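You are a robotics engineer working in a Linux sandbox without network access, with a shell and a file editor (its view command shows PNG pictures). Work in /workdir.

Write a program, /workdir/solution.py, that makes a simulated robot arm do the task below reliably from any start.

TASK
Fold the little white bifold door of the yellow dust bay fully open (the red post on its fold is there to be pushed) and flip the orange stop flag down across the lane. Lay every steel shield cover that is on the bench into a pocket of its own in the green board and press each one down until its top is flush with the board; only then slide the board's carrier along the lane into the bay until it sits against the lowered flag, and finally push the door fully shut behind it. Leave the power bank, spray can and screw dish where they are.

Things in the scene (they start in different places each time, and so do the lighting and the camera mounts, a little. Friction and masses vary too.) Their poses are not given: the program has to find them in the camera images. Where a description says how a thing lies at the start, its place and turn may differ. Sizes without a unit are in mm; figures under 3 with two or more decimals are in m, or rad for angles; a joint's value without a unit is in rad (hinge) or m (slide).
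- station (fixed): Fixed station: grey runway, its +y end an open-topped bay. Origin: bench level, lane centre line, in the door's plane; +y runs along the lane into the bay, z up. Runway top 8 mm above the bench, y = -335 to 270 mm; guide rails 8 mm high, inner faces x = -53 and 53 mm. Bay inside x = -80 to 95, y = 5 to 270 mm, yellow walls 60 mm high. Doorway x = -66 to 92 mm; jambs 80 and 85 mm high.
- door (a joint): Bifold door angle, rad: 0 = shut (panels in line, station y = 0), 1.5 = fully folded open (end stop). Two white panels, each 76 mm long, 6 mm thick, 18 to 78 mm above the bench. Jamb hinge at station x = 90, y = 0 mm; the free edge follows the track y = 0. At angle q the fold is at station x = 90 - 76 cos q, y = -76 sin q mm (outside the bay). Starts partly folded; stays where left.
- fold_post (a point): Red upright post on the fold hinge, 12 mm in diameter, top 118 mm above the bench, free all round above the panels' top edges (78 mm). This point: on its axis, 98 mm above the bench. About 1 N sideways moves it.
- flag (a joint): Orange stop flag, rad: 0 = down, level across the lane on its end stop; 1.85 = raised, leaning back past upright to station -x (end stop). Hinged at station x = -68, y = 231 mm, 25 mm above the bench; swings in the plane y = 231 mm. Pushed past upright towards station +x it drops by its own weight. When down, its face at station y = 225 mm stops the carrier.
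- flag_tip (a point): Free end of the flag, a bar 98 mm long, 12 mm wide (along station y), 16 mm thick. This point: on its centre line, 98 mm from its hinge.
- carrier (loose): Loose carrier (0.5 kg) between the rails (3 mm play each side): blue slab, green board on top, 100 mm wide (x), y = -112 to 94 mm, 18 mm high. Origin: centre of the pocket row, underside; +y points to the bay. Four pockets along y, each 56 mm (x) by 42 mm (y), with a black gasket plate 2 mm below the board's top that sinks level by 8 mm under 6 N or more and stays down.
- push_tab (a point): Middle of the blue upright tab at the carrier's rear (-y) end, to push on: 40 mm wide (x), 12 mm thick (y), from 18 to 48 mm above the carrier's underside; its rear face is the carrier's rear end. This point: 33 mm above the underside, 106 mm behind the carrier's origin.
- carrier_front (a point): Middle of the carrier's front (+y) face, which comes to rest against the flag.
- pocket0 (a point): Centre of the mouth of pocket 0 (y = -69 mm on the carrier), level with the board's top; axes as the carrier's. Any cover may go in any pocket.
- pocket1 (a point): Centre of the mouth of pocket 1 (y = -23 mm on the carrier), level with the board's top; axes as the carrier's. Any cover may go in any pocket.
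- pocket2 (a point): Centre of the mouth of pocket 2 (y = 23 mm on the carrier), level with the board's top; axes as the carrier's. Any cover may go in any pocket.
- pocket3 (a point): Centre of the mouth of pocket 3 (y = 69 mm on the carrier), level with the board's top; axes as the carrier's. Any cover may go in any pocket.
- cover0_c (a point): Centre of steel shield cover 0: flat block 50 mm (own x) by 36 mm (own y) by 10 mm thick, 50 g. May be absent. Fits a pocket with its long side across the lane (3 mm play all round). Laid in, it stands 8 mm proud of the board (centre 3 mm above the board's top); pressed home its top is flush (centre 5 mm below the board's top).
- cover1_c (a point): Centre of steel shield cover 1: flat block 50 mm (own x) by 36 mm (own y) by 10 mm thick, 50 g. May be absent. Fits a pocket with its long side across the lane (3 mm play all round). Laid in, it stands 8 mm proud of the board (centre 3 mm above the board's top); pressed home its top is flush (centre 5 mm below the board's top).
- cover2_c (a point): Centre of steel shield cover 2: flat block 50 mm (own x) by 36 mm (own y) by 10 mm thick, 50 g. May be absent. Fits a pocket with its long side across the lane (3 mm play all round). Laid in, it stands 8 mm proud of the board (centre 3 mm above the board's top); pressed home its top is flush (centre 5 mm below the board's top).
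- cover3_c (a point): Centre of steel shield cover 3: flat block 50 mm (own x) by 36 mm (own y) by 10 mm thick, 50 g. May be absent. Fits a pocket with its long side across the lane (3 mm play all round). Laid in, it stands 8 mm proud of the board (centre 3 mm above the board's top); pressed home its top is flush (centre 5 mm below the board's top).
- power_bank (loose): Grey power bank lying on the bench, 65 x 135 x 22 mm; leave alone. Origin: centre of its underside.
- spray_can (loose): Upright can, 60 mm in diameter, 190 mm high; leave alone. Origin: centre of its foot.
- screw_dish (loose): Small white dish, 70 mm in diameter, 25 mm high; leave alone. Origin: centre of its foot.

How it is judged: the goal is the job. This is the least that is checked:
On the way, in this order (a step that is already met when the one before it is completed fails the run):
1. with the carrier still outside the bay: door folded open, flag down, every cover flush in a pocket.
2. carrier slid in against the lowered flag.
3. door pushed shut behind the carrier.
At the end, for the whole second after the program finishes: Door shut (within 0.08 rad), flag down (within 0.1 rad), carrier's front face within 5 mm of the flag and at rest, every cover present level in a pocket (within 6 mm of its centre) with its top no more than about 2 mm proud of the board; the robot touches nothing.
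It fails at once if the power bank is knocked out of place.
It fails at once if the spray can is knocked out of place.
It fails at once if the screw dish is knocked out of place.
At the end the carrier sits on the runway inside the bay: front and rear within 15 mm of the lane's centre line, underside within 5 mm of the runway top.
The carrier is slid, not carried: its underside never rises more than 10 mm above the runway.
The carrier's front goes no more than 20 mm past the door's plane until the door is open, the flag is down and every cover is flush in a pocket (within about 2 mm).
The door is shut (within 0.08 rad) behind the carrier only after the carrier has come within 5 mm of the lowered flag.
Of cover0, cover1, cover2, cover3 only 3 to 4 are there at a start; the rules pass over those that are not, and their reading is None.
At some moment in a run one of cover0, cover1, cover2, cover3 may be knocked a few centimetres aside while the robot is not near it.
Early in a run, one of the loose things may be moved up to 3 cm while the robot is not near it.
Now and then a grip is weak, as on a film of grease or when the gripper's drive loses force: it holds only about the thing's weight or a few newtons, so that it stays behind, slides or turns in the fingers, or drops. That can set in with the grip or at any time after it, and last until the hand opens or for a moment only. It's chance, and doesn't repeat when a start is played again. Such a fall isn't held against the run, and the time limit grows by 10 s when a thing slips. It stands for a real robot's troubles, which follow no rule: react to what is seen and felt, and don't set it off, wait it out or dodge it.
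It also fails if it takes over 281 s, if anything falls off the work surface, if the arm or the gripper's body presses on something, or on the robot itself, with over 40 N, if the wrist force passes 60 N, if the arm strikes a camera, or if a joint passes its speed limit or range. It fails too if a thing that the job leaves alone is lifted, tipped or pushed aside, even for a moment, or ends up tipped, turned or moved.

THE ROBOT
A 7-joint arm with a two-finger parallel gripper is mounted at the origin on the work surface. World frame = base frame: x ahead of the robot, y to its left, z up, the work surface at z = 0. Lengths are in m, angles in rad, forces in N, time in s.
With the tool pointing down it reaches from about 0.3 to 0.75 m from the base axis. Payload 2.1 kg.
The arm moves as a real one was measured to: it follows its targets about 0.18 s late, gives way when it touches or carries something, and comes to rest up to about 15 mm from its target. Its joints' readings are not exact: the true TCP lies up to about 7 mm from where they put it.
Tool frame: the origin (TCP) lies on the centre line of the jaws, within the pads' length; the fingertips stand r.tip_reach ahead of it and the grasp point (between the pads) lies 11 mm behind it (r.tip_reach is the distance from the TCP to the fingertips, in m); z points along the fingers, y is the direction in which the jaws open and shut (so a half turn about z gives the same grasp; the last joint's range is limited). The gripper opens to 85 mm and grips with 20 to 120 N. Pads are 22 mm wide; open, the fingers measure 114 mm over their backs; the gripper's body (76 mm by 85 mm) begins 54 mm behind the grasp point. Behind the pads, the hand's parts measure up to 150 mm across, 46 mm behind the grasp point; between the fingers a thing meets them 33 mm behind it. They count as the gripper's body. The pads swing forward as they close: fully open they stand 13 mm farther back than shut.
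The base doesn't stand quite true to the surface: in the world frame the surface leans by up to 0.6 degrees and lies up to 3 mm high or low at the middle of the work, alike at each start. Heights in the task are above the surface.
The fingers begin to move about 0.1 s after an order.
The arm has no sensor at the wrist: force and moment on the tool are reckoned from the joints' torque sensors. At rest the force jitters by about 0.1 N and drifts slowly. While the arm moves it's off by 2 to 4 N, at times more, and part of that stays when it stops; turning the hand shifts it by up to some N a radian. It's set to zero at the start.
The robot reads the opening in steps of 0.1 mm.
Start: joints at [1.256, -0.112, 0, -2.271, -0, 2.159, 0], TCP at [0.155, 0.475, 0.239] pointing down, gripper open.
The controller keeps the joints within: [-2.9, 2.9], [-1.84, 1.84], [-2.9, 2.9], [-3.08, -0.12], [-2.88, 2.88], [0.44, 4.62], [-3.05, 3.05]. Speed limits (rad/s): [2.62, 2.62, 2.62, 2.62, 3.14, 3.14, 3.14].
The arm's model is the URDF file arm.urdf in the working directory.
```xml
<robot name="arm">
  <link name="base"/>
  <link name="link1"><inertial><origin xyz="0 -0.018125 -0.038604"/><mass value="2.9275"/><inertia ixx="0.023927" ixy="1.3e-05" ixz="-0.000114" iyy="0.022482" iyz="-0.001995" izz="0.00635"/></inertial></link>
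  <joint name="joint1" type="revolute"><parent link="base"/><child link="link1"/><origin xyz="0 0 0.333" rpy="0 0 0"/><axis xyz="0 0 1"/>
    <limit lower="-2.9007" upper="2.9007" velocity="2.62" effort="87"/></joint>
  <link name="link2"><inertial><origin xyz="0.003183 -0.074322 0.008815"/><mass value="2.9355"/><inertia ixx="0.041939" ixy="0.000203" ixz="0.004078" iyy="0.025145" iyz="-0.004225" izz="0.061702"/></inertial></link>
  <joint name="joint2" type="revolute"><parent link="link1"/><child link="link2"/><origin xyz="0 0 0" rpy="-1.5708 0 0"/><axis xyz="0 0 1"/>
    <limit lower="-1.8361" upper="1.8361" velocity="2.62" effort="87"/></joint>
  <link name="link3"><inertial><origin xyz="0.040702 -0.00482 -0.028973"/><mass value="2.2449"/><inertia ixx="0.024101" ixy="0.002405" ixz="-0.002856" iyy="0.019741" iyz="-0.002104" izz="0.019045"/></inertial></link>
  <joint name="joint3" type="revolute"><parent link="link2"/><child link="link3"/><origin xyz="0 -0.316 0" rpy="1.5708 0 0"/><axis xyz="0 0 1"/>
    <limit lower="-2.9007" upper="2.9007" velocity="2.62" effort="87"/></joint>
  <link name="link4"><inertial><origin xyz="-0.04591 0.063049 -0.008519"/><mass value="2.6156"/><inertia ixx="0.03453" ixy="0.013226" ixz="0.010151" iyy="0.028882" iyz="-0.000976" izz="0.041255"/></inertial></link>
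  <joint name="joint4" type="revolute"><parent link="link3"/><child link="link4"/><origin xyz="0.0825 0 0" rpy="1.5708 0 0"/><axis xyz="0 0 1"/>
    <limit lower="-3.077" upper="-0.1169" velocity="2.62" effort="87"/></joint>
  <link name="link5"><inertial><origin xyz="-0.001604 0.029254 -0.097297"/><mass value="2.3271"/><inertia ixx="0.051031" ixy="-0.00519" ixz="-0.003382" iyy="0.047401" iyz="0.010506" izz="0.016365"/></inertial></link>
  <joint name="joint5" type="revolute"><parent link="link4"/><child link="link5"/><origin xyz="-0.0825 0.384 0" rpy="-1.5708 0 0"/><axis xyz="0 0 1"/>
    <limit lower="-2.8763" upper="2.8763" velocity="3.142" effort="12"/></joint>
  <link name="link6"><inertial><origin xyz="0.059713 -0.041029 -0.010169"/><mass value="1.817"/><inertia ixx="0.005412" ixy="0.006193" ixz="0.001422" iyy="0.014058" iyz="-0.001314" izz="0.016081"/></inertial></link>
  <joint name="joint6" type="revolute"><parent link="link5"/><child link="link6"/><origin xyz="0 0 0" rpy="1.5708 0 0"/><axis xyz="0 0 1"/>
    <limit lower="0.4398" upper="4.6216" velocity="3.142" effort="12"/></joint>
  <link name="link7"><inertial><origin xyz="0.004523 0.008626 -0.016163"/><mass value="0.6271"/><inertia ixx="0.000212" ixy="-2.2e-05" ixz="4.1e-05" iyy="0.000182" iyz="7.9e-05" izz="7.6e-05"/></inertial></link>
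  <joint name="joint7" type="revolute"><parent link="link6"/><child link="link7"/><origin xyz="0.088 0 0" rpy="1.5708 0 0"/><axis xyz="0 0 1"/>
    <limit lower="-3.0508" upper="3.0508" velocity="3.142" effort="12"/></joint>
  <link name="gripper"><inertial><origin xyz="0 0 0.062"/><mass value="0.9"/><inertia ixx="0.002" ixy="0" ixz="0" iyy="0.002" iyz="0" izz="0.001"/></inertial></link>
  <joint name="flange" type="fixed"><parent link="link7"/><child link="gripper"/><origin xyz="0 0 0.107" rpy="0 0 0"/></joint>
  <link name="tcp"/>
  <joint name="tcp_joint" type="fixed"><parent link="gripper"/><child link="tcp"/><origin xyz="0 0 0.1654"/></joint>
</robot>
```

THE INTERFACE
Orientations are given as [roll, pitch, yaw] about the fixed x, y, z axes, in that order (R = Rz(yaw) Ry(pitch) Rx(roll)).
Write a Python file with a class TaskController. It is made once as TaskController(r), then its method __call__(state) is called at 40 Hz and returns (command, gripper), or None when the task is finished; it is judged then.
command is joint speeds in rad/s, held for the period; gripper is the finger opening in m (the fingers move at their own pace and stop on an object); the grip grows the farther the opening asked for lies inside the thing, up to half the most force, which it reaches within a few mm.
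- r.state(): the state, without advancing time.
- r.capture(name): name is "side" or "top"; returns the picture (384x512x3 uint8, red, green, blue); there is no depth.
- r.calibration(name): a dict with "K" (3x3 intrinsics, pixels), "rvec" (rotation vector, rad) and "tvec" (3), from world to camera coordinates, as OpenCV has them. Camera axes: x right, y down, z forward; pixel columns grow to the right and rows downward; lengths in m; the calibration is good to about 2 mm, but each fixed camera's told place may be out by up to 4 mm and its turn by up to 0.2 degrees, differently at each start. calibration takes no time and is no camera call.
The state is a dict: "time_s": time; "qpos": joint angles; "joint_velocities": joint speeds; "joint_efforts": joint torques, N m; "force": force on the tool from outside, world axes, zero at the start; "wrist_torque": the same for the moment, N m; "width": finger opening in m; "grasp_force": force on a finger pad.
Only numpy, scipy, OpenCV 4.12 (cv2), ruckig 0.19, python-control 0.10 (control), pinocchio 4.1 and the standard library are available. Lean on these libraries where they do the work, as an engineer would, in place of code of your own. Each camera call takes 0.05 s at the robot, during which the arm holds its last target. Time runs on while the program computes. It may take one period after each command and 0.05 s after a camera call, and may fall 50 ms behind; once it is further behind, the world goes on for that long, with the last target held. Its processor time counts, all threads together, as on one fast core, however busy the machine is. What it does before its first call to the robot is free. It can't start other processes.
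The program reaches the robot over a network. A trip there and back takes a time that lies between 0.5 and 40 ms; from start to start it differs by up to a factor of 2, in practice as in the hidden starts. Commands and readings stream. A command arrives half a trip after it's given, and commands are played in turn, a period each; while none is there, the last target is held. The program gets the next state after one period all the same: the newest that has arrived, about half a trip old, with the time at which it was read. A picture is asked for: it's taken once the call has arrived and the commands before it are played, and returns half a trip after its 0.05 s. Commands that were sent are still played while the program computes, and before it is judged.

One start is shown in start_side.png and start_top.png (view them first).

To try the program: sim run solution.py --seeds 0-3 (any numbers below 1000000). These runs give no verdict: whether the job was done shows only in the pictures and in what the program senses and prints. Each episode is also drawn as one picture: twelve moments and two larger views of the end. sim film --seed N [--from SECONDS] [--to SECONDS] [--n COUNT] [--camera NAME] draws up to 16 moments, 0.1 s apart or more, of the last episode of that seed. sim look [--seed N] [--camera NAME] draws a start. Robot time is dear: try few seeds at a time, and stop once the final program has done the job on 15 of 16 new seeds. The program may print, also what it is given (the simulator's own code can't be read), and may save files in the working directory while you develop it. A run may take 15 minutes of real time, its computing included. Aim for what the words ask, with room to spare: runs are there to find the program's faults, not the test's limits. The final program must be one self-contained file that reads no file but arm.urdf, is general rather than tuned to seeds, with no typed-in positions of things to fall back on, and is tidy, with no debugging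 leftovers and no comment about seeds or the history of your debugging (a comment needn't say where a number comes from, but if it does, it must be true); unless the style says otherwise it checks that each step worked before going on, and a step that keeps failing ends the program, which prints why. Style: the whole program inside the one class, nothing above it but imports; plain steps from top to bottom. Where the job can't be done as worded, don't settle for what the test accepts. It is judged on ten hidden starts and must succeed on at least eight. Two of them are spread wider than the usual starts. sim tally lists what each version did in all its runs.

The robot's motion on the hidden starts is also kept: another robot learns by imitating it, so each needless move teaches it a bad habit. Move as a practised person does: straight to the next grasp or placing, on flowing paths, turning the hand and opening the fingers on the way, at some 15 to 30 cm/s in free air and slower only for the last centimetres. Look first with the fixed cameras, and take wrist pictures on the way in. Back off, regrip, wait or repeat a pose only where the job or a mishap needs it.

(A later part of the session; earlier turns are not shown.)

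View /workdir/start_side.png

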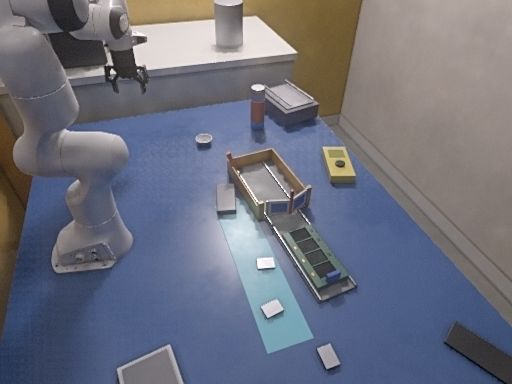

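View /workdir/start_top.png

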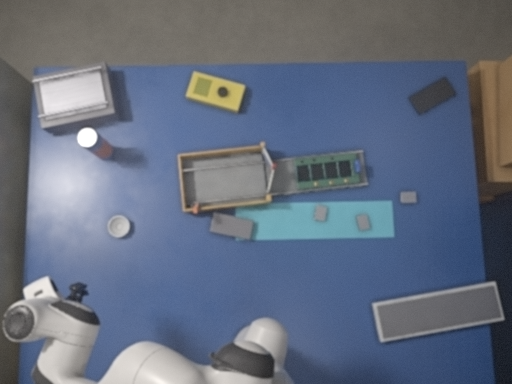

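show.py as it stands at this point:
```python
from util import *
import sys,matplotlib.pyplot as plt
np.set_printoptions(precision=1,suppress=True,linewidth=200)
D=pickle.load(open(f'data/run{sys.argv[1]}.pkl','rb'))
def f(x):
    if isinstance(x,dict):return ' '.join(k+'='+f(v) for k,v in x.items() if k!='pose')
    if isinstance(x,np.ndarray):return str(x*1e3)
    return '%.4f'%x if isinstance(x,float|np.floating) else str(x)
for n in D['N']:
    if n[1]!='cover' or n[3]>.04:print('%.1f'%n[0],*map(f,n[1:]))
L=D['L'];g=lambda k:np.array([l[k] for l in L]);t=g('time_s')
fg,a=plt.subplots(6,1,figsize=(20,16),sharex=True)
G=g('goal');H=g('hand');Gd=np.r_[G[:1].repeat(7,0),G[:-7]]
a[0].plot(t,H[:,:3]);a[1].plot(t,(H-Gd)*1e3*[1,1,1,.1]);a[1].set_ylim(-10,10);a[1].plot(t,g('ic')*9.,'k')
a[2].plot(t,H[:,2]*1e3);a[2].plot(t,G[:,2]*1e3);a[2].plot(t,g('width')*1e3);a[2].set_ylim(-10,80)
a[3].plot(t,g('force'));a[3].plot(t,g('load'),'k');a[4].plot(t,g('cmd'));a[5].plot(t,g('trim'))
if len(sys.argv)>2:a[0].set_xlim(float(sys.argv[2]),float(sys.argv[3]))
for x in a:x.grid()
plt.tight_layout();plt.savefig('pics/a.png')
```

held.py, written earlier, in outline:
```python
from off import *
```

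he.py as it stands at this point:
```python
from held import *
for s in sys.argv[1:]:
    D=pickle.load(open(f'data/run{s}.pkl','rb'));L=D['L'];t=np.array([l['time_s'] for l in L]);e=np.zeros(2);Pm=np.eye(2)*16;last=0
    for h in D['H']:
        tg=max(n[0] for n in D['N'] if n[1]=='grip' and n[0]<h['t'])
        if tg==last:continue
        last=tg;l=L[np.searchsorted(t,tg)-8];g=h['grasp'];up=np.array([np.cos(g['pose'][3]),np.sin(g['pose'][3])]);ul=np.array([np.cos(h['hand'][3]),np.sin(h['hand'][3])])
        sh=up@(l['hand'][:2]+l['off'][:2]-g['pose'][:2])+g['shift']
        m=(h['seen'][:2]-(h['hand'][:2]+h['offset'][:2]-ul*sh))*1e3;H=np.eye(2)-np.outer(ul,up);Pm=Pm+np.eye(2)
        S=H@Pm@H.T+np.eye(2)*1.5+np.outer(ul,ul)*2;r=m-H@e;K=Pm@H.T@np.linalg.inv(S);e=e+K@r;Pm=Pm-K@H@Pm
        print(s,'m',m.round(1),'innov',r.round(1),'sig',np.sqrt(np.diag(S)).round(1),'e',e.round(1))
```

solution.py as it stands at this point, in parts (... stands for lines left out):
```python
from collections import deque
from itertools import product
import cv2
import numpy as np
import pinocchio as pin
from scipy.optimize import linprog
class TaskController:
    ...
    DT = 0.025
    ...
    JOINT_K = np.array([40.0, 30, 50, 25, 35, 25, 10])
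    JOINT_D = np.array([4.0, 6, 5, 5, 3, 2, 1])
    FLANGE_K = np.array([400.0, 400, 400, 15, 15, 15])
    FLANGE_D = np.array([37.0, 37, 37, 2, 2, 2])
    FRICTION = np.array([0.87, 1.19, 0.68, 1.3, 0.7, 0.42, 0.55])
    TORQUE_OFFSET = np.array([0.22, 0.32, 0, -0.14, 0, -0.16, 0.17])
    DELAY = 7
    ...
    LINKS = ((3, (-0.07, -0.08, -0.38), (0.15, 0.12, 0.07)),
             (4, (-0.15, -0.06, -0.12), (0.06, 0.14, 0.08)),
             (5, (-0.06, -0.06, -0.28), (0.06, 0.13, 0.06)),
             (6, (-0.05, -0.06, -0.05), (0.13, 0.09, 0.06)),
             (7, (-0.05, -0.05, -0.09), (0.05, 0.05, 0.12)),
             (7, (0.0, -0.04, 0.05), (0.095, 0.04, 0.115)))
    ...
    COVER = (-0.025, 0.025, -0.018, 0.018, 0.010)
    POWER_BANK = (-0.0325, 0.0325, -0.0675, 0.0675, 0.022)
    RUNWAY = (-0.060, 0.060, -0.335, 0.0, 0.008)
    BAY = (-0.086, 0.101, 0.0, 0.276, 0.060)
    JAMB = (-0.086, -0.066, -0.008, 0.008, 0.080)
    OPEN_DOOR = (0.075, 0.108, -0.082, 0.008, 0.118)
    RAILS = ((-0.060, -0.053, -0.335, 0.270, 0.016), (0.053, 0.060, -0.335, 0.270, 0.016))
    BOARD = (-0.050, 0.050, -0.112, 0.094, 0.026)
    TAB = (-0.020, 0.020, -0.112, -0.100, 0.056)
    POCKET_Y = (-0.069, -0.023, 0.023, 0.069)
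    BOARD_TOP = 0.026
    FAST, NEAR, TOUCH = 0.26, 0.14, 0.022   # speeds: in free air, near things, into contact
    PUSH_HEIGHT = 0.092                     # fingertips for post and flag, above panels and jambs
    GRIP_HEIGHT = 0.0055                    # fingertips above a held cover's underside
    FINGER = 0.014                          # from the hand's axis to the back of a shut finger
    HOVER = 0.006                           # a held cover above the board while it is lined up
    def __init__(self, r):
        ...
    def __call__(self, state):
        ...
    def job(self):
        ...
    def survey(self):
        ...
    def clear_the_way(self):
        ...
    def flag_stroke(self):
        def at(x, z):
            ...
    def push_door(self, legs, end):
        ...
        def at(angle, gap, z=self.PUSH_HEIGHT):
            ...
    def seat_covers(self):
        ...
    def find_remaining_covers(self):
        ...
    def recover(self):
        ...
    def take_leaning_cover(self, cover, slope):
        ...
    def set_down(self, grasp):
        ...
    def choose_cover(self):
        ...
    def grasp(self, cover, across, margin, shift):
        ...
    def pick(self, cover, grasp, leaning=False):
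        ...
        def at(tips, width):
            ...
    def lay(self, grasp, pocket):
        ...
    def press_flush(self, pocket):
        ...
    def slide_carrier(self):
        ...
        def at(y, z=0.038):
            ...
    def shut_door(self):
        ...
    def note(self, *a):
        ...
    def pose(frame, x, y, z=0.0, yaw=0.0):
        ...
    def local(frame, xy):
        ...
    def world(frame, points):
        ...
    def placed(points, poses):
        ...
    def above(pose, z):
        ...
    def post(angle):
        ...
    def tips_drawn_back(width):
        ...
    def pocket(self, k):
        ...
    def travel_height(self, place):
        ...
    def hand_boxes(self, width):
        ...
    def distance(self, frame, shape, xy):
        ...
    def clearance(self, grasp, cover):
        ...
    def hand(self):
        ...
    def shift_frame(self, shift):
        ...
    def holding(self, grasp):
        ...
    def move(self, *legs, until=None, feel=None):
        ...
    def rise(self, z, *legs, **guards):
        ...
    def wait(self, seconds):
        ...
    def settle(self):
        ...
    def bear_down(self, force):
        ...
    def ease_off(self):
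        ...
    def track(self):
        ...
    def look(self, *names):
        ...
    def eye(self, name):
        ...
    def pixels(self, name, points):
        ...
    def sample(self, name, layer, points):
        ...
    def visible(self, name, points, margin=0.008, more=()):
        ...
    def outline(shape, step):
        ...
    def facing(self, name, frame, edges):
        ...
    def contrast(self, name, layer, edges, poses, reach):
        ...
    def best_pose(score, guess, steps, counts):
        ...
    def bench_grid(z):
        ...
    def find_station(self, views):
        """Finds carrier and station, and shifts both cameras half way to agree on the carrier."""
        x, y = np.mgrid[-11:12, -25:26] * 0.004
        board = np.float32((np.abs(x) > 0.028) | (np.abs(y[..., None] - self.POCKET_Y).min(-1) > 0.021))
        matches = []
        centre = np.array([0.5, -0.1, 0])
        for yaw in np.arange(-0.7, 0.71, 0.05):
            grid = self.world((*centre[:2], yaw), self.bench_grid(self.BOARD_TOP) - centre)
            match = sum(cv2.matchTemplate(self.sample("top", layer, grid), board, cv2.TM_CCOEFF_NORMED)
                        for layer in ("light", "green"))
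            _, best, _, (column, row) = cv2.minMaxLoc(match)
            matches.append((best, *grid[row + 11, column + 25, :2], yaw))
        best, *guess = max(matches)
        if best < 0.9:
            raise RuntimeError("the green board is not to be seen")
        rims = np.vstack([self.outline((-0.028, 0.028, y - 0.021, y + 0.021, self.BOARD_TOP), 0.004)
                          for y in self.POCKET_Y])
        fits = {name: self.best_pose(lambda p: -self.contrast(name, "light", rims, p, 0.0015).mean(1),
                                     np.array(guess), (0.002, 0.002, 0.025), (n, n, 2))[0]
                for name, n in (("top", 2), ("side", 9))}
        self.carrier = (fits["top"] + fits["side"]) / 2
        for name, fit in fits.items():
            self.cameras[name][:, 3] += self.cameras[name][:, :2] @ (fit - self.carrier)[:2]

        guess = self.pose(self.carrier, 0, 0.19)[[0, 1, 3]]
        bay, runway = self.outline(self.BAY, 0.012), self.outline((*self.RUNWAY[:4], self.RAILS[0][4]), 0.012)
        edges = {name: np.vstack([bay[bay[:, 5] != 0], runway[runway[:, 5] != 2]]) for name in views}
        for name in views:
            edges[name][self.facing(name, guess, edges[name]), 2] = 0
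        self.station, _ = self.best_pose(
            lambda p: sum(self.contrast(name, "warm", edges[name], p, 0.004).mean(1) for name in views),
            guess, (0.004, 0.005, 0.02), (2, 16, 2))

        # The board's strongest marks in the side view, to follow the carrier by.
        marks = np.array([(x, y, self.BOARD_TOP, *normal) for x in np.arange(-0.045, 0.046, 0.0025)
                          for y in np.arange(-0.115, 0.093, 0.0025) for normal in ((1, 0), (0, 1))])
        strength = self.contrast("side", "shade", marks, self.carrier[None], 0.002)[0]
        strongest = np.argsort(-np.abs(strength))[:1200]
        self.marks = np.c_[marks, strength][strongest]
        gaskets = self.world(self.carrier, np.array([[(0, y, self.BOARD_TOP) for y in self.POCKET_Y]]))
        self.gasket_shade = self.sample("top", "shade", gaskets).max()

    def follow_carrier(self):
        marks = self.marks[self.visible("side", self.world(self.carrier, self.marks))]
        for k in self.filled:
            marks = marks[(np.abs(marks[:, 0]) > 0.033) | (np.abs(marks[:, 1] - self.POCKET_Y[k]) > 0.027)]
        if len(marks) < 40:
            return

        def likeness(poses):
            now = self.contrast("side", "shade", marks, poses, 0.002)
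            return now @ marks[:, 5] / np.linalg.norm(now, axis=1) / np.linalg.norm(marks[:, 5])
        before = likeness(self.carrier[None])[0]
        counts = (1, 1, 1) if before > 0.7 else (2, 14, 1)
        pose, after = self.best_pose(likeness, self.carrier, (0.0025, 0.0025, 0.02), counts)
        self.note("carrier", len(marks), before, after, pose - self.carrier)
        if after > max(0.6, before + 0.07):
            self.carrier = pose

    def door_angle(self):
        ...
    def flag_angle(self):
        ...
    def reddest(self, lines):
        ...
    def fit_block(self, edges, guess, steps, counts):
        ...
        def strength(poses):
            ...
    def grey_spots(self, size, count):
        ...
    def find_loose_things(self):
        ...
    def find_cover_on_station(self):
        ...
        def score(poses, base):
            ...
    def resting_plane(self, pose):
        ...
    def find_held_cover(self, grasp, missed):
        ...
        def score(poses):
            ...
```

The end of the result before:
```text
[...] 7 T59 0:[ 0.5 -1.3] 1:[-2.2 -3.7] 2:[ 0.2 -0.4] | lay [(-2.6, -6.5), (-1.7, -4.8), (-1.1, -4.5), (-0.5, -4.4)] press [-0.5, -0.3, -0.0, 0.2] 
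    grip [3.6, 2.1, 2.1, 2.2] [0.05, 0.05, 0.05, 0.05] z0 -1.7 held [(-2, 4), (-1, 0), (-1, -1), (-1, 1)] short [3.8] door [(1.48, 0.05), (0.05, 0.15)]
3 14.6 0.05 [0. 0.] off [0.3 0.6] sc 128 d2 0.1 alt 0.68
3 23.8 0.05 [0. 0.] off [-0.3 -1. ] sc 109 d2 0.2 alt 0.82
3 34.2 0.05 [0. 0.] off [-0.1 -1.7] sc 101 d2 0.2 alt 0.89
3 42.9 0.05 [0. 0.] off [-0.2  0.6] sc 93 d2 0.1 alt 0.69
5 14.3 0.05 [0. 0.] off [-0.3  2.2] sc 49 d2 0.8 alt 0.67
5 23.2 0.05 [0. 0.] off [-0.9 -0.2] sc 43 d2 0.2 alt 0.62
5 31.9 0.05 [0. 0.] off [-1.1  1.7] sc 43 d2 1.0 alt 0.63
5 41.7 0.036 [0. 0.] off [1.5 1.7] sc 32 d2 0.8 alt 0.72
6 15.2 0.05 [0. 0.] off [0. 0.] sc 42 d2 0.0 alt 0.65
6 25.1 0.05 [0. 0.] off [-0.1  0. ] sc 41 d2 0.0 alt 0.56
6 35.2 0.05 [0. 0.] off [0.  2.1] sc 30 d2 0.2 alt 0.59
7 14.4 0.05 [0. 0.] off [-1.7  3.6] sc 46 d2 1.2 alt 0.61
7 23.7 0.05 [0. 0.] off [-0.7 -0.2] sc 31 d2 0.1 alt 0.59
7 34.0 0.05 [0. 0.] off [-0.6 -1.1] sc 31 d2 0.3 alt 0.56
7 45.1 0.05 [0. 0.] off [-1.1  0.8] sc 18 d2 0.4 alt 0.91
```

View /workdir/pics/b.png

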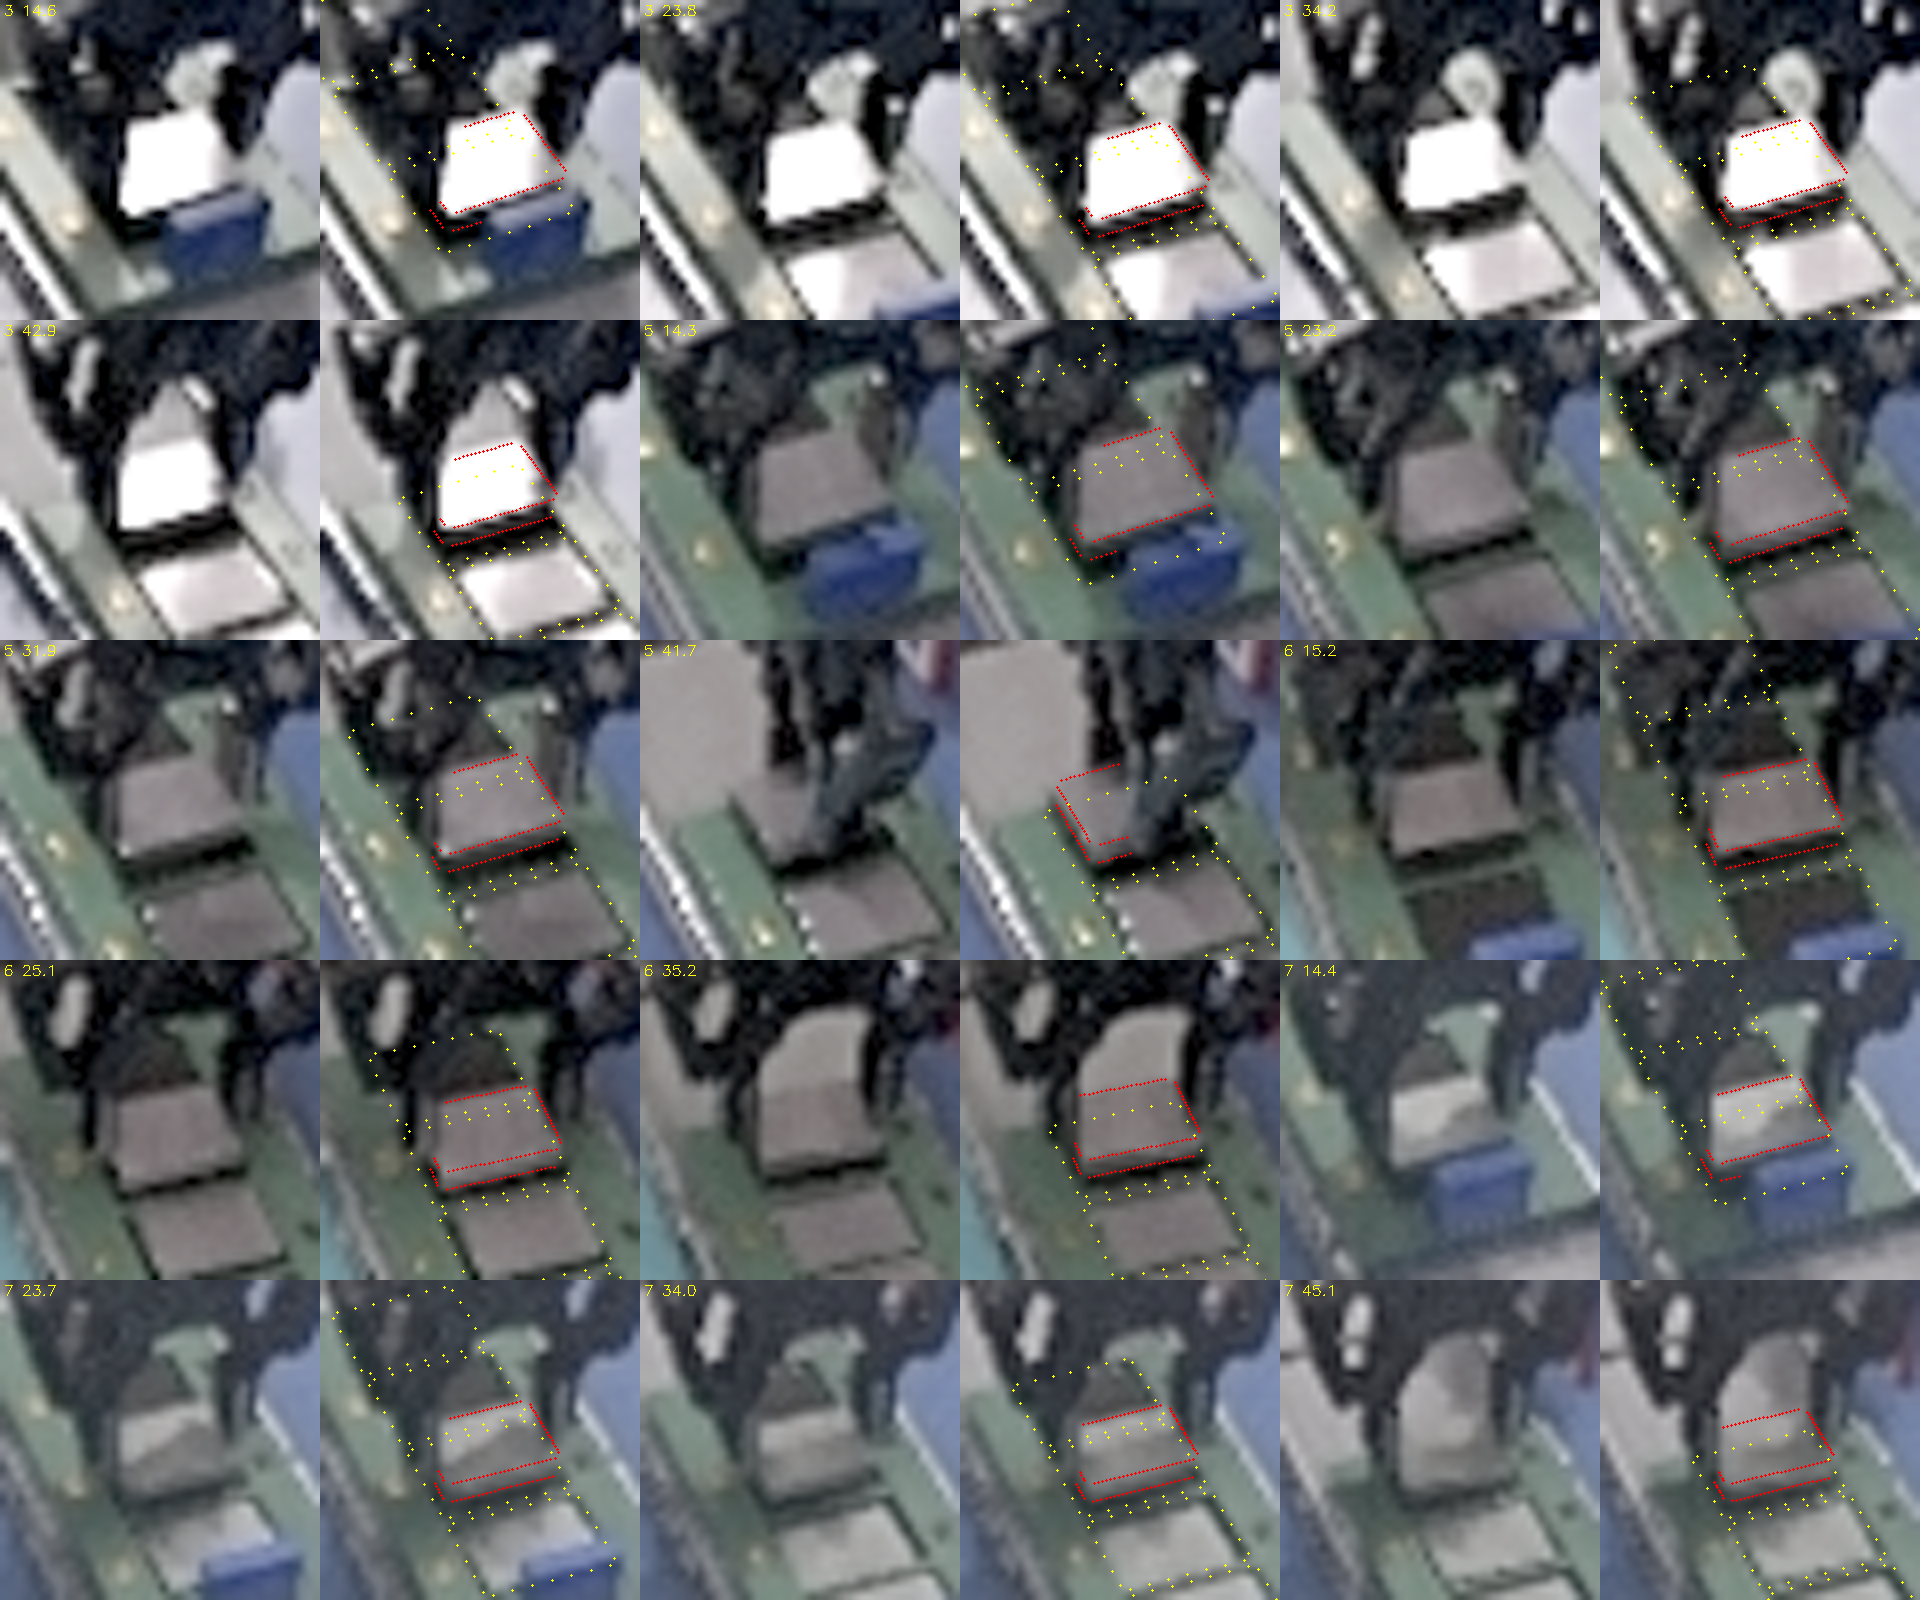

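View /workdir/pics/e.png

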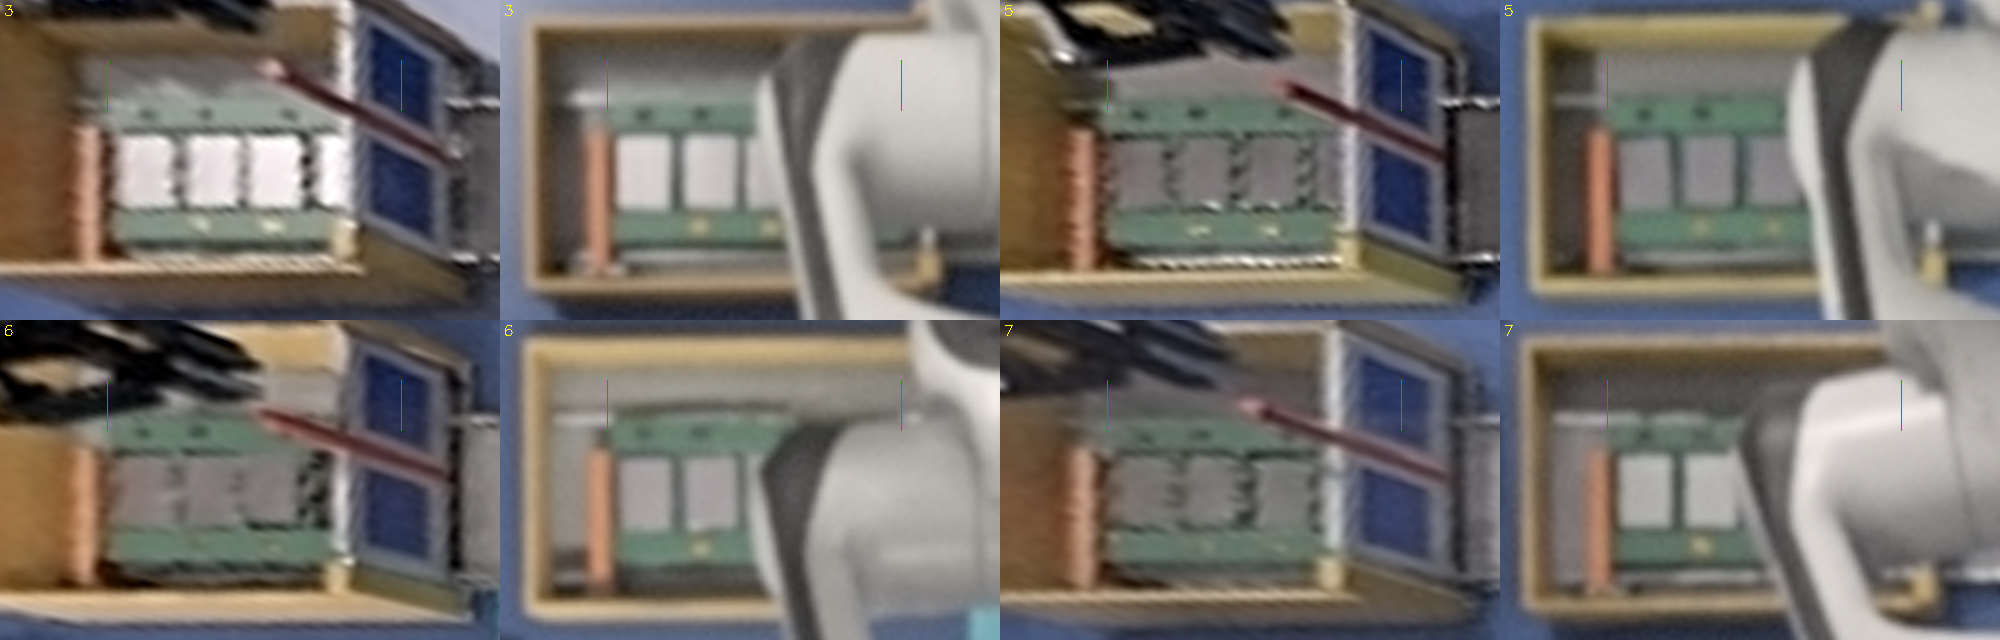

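```bash
cd /workdir; python show.py 5 0 28 >/dev/null; cp pics/a.png pics/a1.png; python show.py 5 36 56 | grep -v cover | tail -12; sim film --seed 5 --from 1 --to 9 --n 16
```

View /workdir/pics/a1.png

View /workdir/pics/a.png

```text
35.6 press 0.0050 -0.0006
36.0 carrier 223 0.8271 0.8725 [ 1.9 -0.5 -8.8]
36.0 bank [ 395.8  116.1 -187.5] 0.2495
38.7 touch False 0.0064 -0.0021 [422.3 -26.    1.2 242.5] across=0.0360 open=0.0600 shift=0.0010 turn=0.0000 turning=1.5995 z=0.0039
39.3 grip 0.0039 0.0043 0.0342 59.4065
41.7 carrier 338 0.8252 0.8532 [ 0.9 -0.   3.7]
41.7 held [1.5 1.7 0. ] 32.3762 0.7662
41.7 aim 3 [-1.4 -1.9  0.  -0.4] [ 1.3 -2.6 -2.1]
43.1 lay [ 0.5 -0.2 -1.9 -1.3] [ 1.8 -0.3 -2.9 -1. ]
45.3 press 0.0090 -0.0004
51.1 slide True 0.0010
56.1 door -0.0000 0.1500
picture: /workdir/pics/part_2_5.png
```

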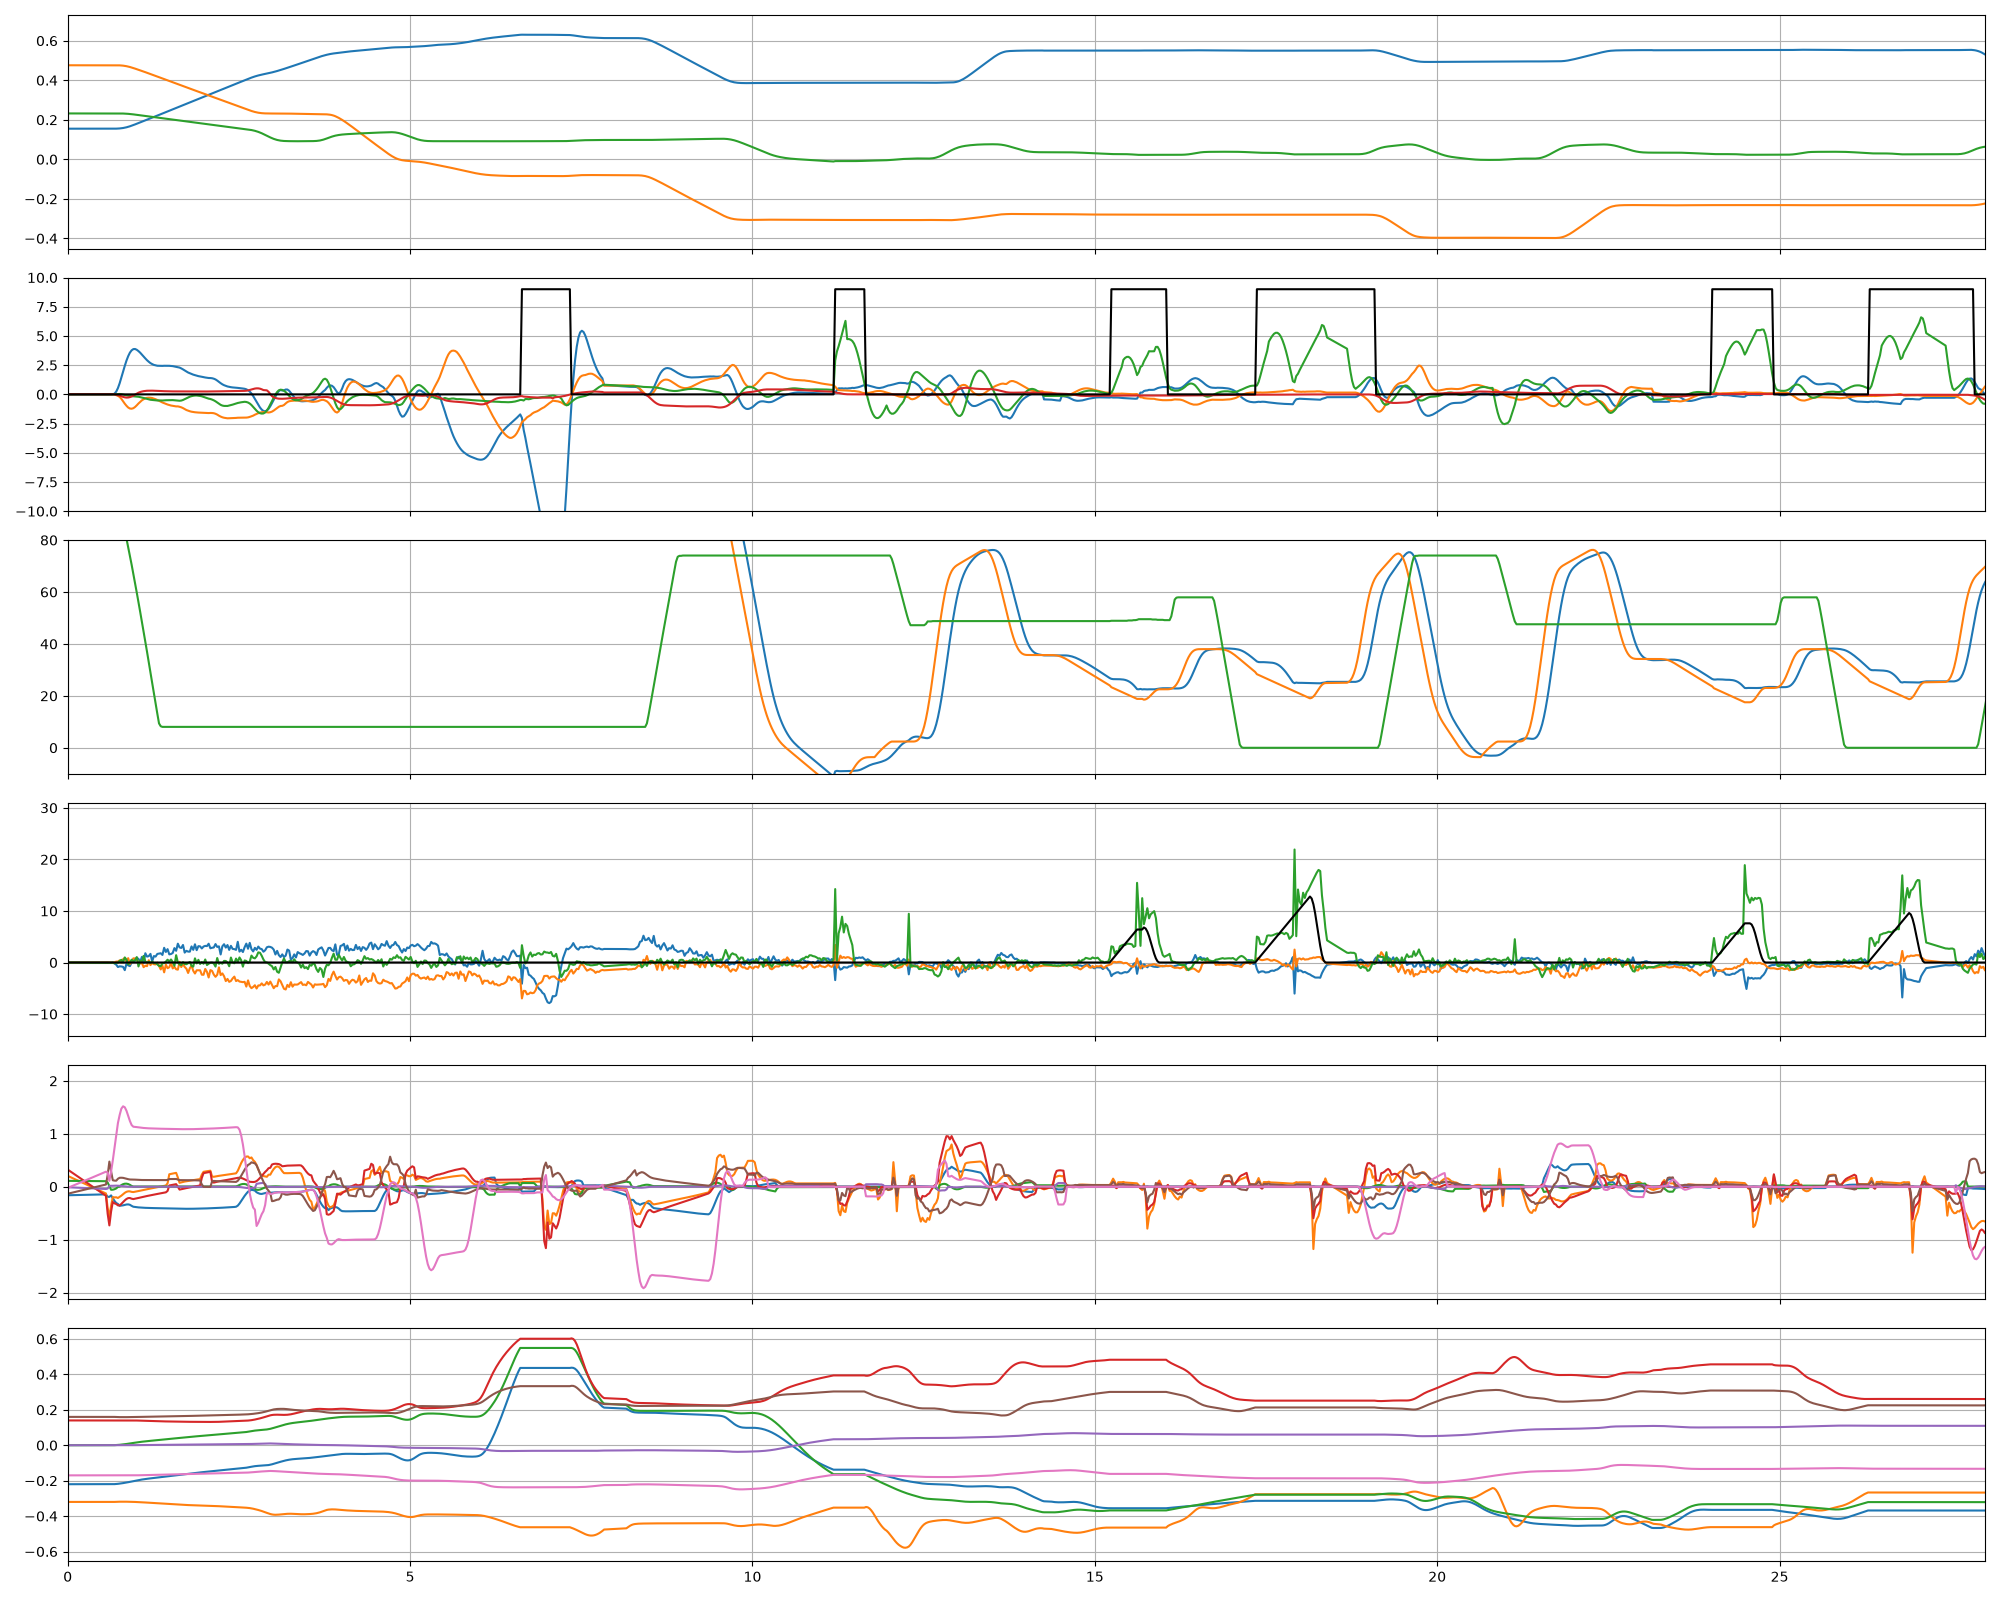

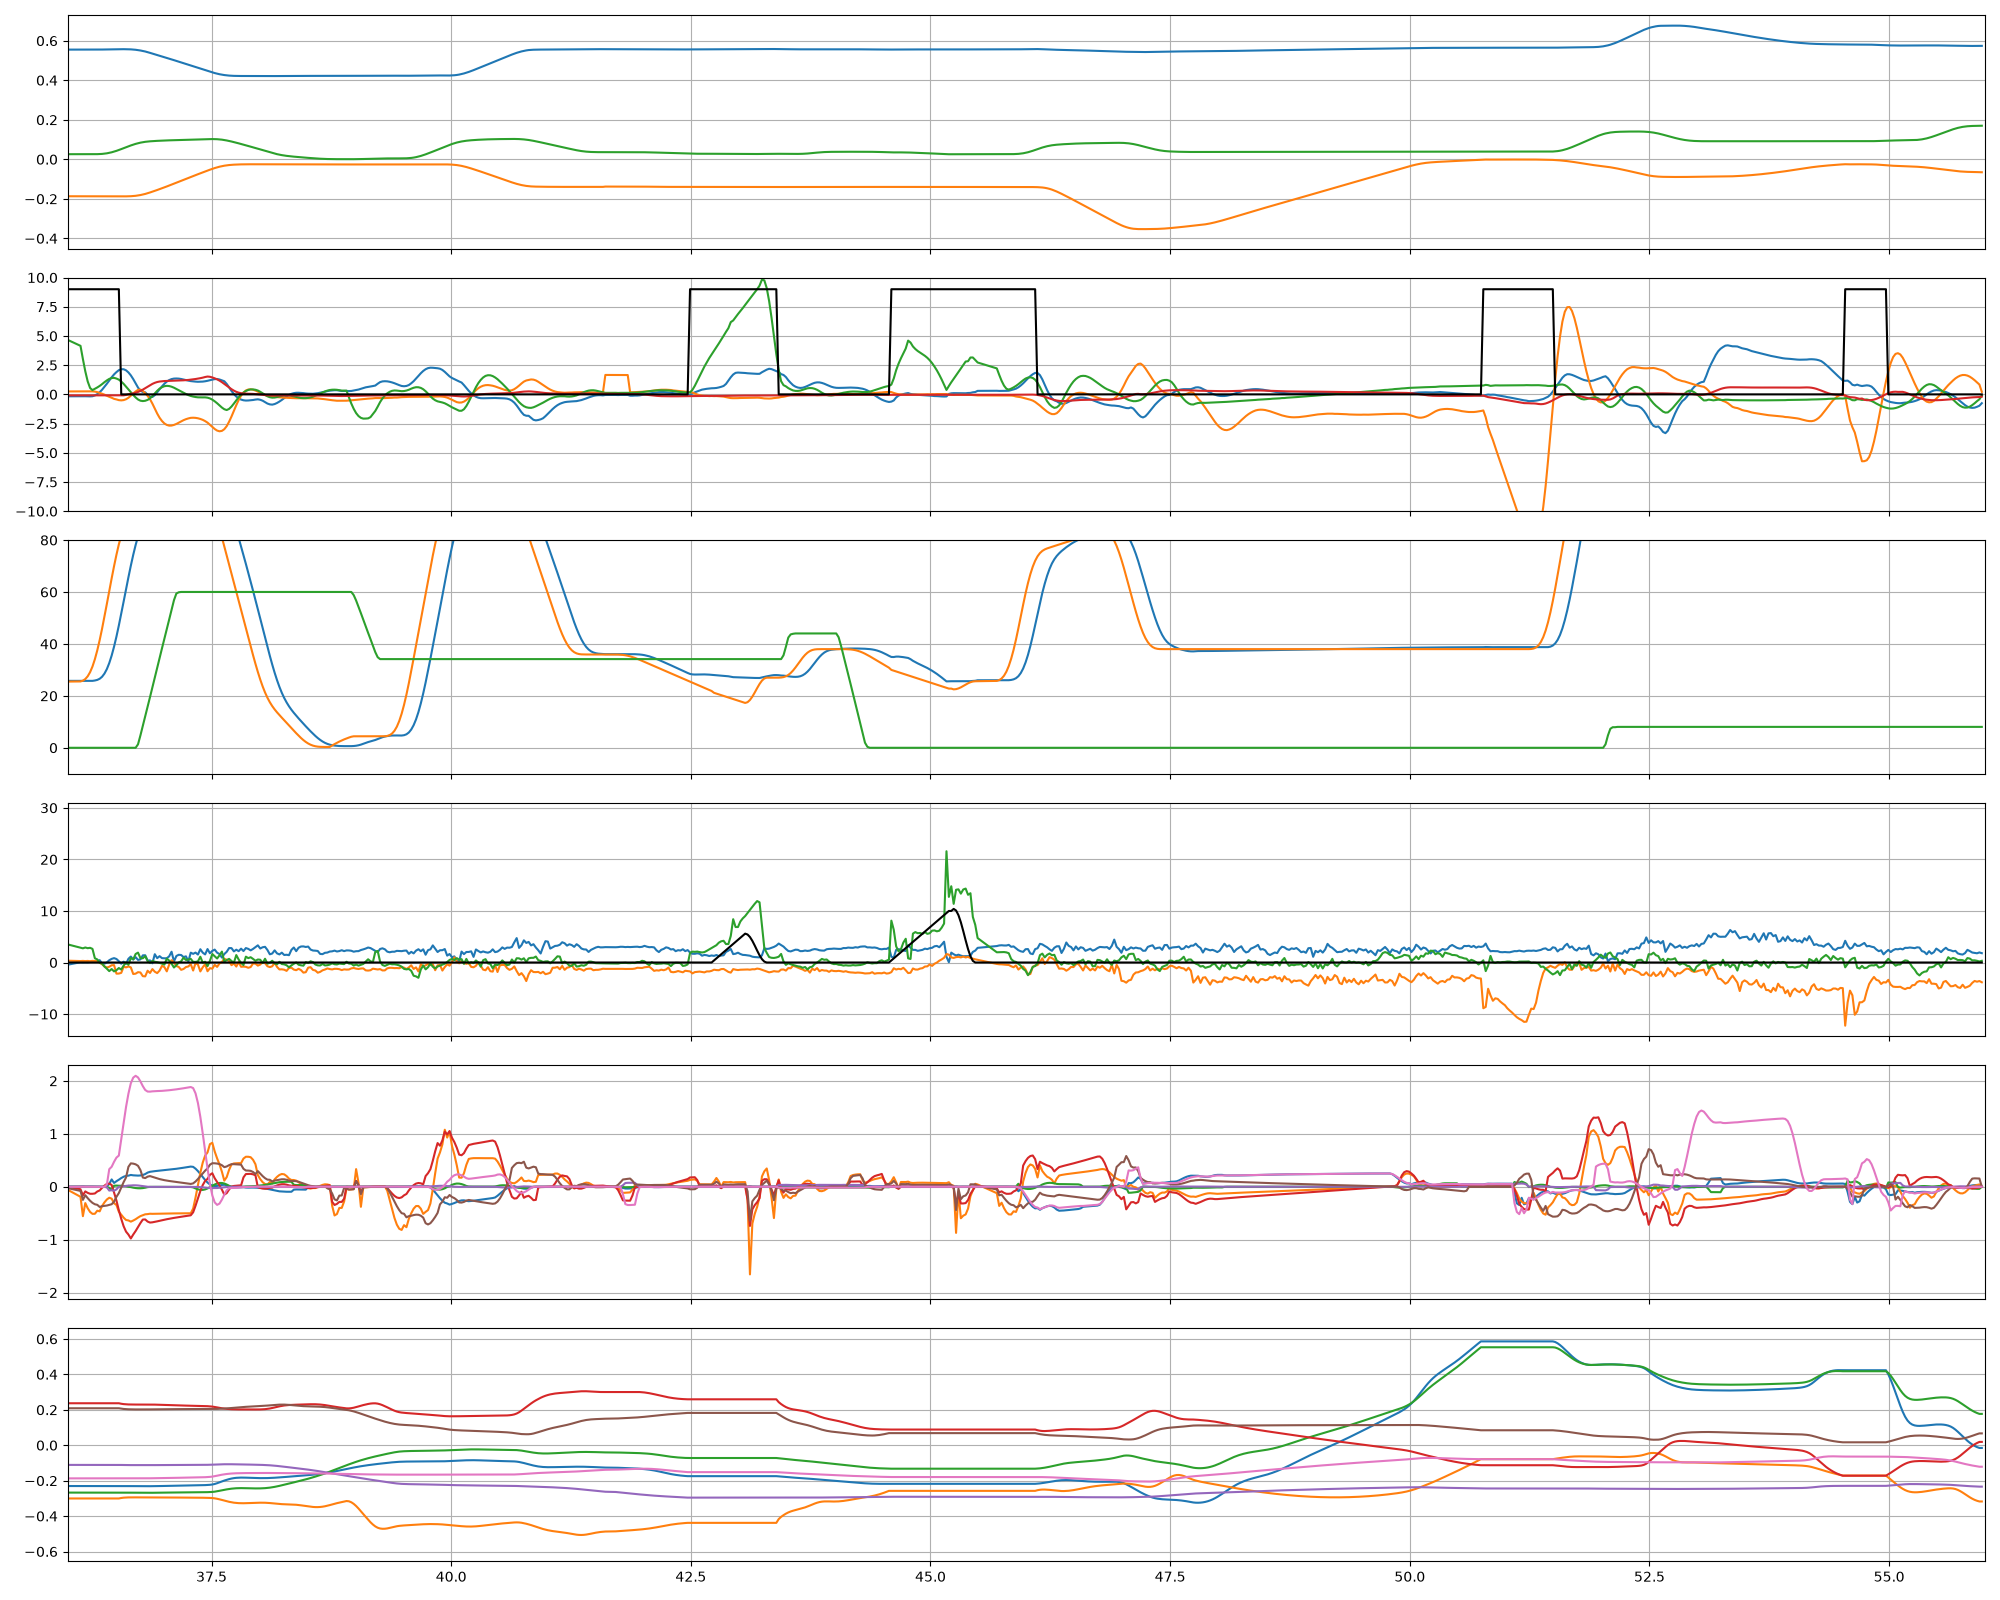

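```bash
cd /workdir; cat > car.py <<'E'
from held import *
import re
src=open('solution.py').read()
def variant(subs):
    s=src
    for a,b in subs: assert a in s,a; s=s.replace(a,b)
    ns={};exec(s,ns);return ns['TaskController']
if __name__=='__main__':
 for subs in ([],[('self.marks))]','self.marks), 0.002)]')],[('self.marks))]','self.marks), 0.002)]'),('"side", "shade", marks','"side", "light", marks')]):
  T=variant(subs);print(subs)
  for s in (2,3,4,5,6,7):
    D=pickle.load(open(f'data/run{s}.pkl','rb'));p=D['pics'];d={'st':p[0][2],'side':[p[0][1]],'top':[p[1][1]],'side_cal':D['cal']['side'],'top_cal':D['cal']['top']}
    c=T(R(d));c.survey();c0=c.carrier.copy();o=[];N=[];c.note=lambda *a:N.append(a)
    for n,im,st in p[2:-2]:
        if n!='side':continue
        d['st']=st;d['side']=[im];t=st['time_s'];k=sum(1 for x in D['N'] if x[1]=='press' and x[0]<t)
        if k==len(D['filled']):break
        c.filled=D['filled'][:k];c.offset=min(D['L'],key=lambda l:abs(l['time_s']-t))['off'];c.carrier=c0.copy();c.look('side');c.follow_carrier()
        x=N[-1];pk=c.POCKET_Y[D['filled'][k]];o.append('%d:%.2f(%.1f,%.1f)'%(x[1],x[3],(x[4][0]-pk*x[4][2])*1e3,x[4][1]*1e3))
    print(s,*o)
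E
python car.py
```

```text
[]
2 1200:0.92(0.0,0.0) 1200:0.98(0.0,0.0) 324:0.87(-0.3,-0.6) 220:0.92(-0.0,-0.2) 186:0.88(0.5,-0.1) 183:0.85(0.4,0.1) 353:0.91(0.5,0.1) 287:0.92(1.0,-0.4) 301:0.85(-0.2,-0.3)
3 1200:0.99(0.0,0.0) 370:0.81(-0.5,-0.9) 213:0.93(-0.0,0.0) 159:0.91(0.3,-0.1) 141:0.92(0.7,0.0) 168:0.91(2.0,0.0) 134:0.94(3.4,0.0) 190:0.91(0.8,-0.1)
4 1200:0.99(0.0,0.0) 508:0.94(0.1,-0.2) 377:0.97(1.3,-0.4) 455:0.94(-0.2,-0.6) 396:0.97(0.2,-0.2) 494:0.88(0.7,-1.0)
5 1200:0.99(0.0,0.0) 289:0.87(-0.1,-0.3) 235:0.92(0.1,0.0) 188:0.83(0.8,-0.4) 192:0.88(0.6,0.1) 259:0.83(0.1,0.3) 223:0.87(2.5,-0.5) 339:0.85(0.7,-0.0)
6 1200:0.97(0.0,0.0) 510:0.92(0.0,0.0) 360:0.94(1.3,-0.0) 463:0.87(0.9,-0.2) 377:0.93(0.5,0.3) 492:0.89(0.5,-0.0)
7 1200:0.98(-0.1,0.0) 333:0.87(-0.4,-0.5) 177:0.92(-0.3,0.2) 215:0.85(-0.7,-0.3) 167:0.97(-0.0,0.0) 248:0.88(-0.4,-0.6) 192:0.97(0.1,-0.0) 290:0.91(0.2,-0.3)
[('self.marks))]', 'self.marks), 0.002)]')]
2 1200:0.92(0.0,0.0) 1200:0.98(0.0,0.0) 579:0.82(-0.5,-0.5) 322:0.94(0.2,-0.0) 345:0.72(-0.1,0.0) 257:0.85(0.5,0.1) 423:0.86(0.5,0.1) 310:0.92(0.9,-0.2) 331:0.83(-0.2,-0.3)
3 1200:0.99(0.0,0.0) 669:0.74(-0.1,-0.6) 380:0.95(-0.0,0.0) 315:0.79(-0.0,-0.3) 181:0.93(0.5,0.0) 289:0.79(0.5,0.0) 134:0.94(3.4,0.0) 292:0.80(0.5,-0.3)
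4 1200:0.99(0.0,0.0) 639:0.89(-0.3,-0.1) 378:0.97(1.3,-0.4) 597:0.84(-0.4,-0.6) 424:0.97(0.8,-0.4) 584:0.78(0.0,-1.3)
5 1200:0.99(0.0,0.0) 582:0.79(-0.1,-0.2) 303:0.92(0.3,0.1) 326:0.72(0.0,-0.3) 273:0.88(0.9,-0.0) 392:0.72(0.3,0.3) 255:0.88(1.1,-0.4) 372:0.81(0.6,-0.2)
6 1200:0.97(0.0,0.0) 648:0.83(-0.4,0.2) 361:0.94(1.3,-0.0) 609:0.75(-0.3,-0.5) 398:0.93(0.5,0.3) 581:0.81(1.8,-0.3)
7 1200:0.98(-0.1,0.0) 499:0.84(-0.4,-0.3) 250:0.94(-0.0,0.2) 364:0.80(-0.4,-0.1) 167:0.97(-0.0,0.0) 389:0.80(-0.8,-0.6) 216:0.97(0.4,-0.0) 368:0.80(0.2,-0.5)
[('self.marks))]', 'self.marks), 0.002)]'), ('"side", "shade", marks', '"side", "light", marks')]
2 1200:0.92(0.0,0.0) 1200:0.98(0.0,0.0) 581:0.88(-0.3,-0.5) 316:0.96(0.2,-0.2) 334:0.80(-0.2,0.0) 257:0.90(0.6,-0.1) 434:0.92(0.2,-0.0) 329:0.95(0.8,-0.4) 355:0.91(0.9,-0.4)
3 1200:0.98(0.0,0.0) 669:0.73(-0.2,-1.2) 396:0.95(0.0,0.0) 332:0.77(-0.0,-0.3) 222:0.93(0.3,-0.2) 335:0.79(0.3,0.2) 179:0.95(0.8,-0.1) 334:0.77(0.5,-0.3)
4 1200:0.99(0.0,0.0) 659:0.90(-0.3,-0.1) 406:0.96(1.3,-0.4) 616:0.87(-0.3,-0.5) 458:0.97(1.2,-0.4) 600:0.82(-0.0,-0.8)
5 1200:0.99(0.0,0.0) 561:0.84(0.0,0.0) 310:0.93(0.4,0.1) 321:0.69(0.1,-0.2) 278:0.87(0.6,0.1) 407:0.74(0.2,0.3) 275:0.77(1.8,0.6) 392:0.73(1.4,0.4)
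6 1200:0.98(0.0,0.0) 664:0.86(-0.7,0.0) 400:0.94(0.5,-0.2) 622:0.83(-0.3,0.0) 445:0.92(1.2,0.1) 609:0.85(1.6,-0.2)
7 1200:0.99(0.0,0.0) 495:0.83(-0.5,-0.1) 276:0.94(0.0,0.2) 388:0.81(-0.4,0.2) 217:0.95(0.1,0.1) 430:0.81(-0.6,-0.3) 276:0.96(0.8,0.3) 422:0.83(1.3,-0.4)
```

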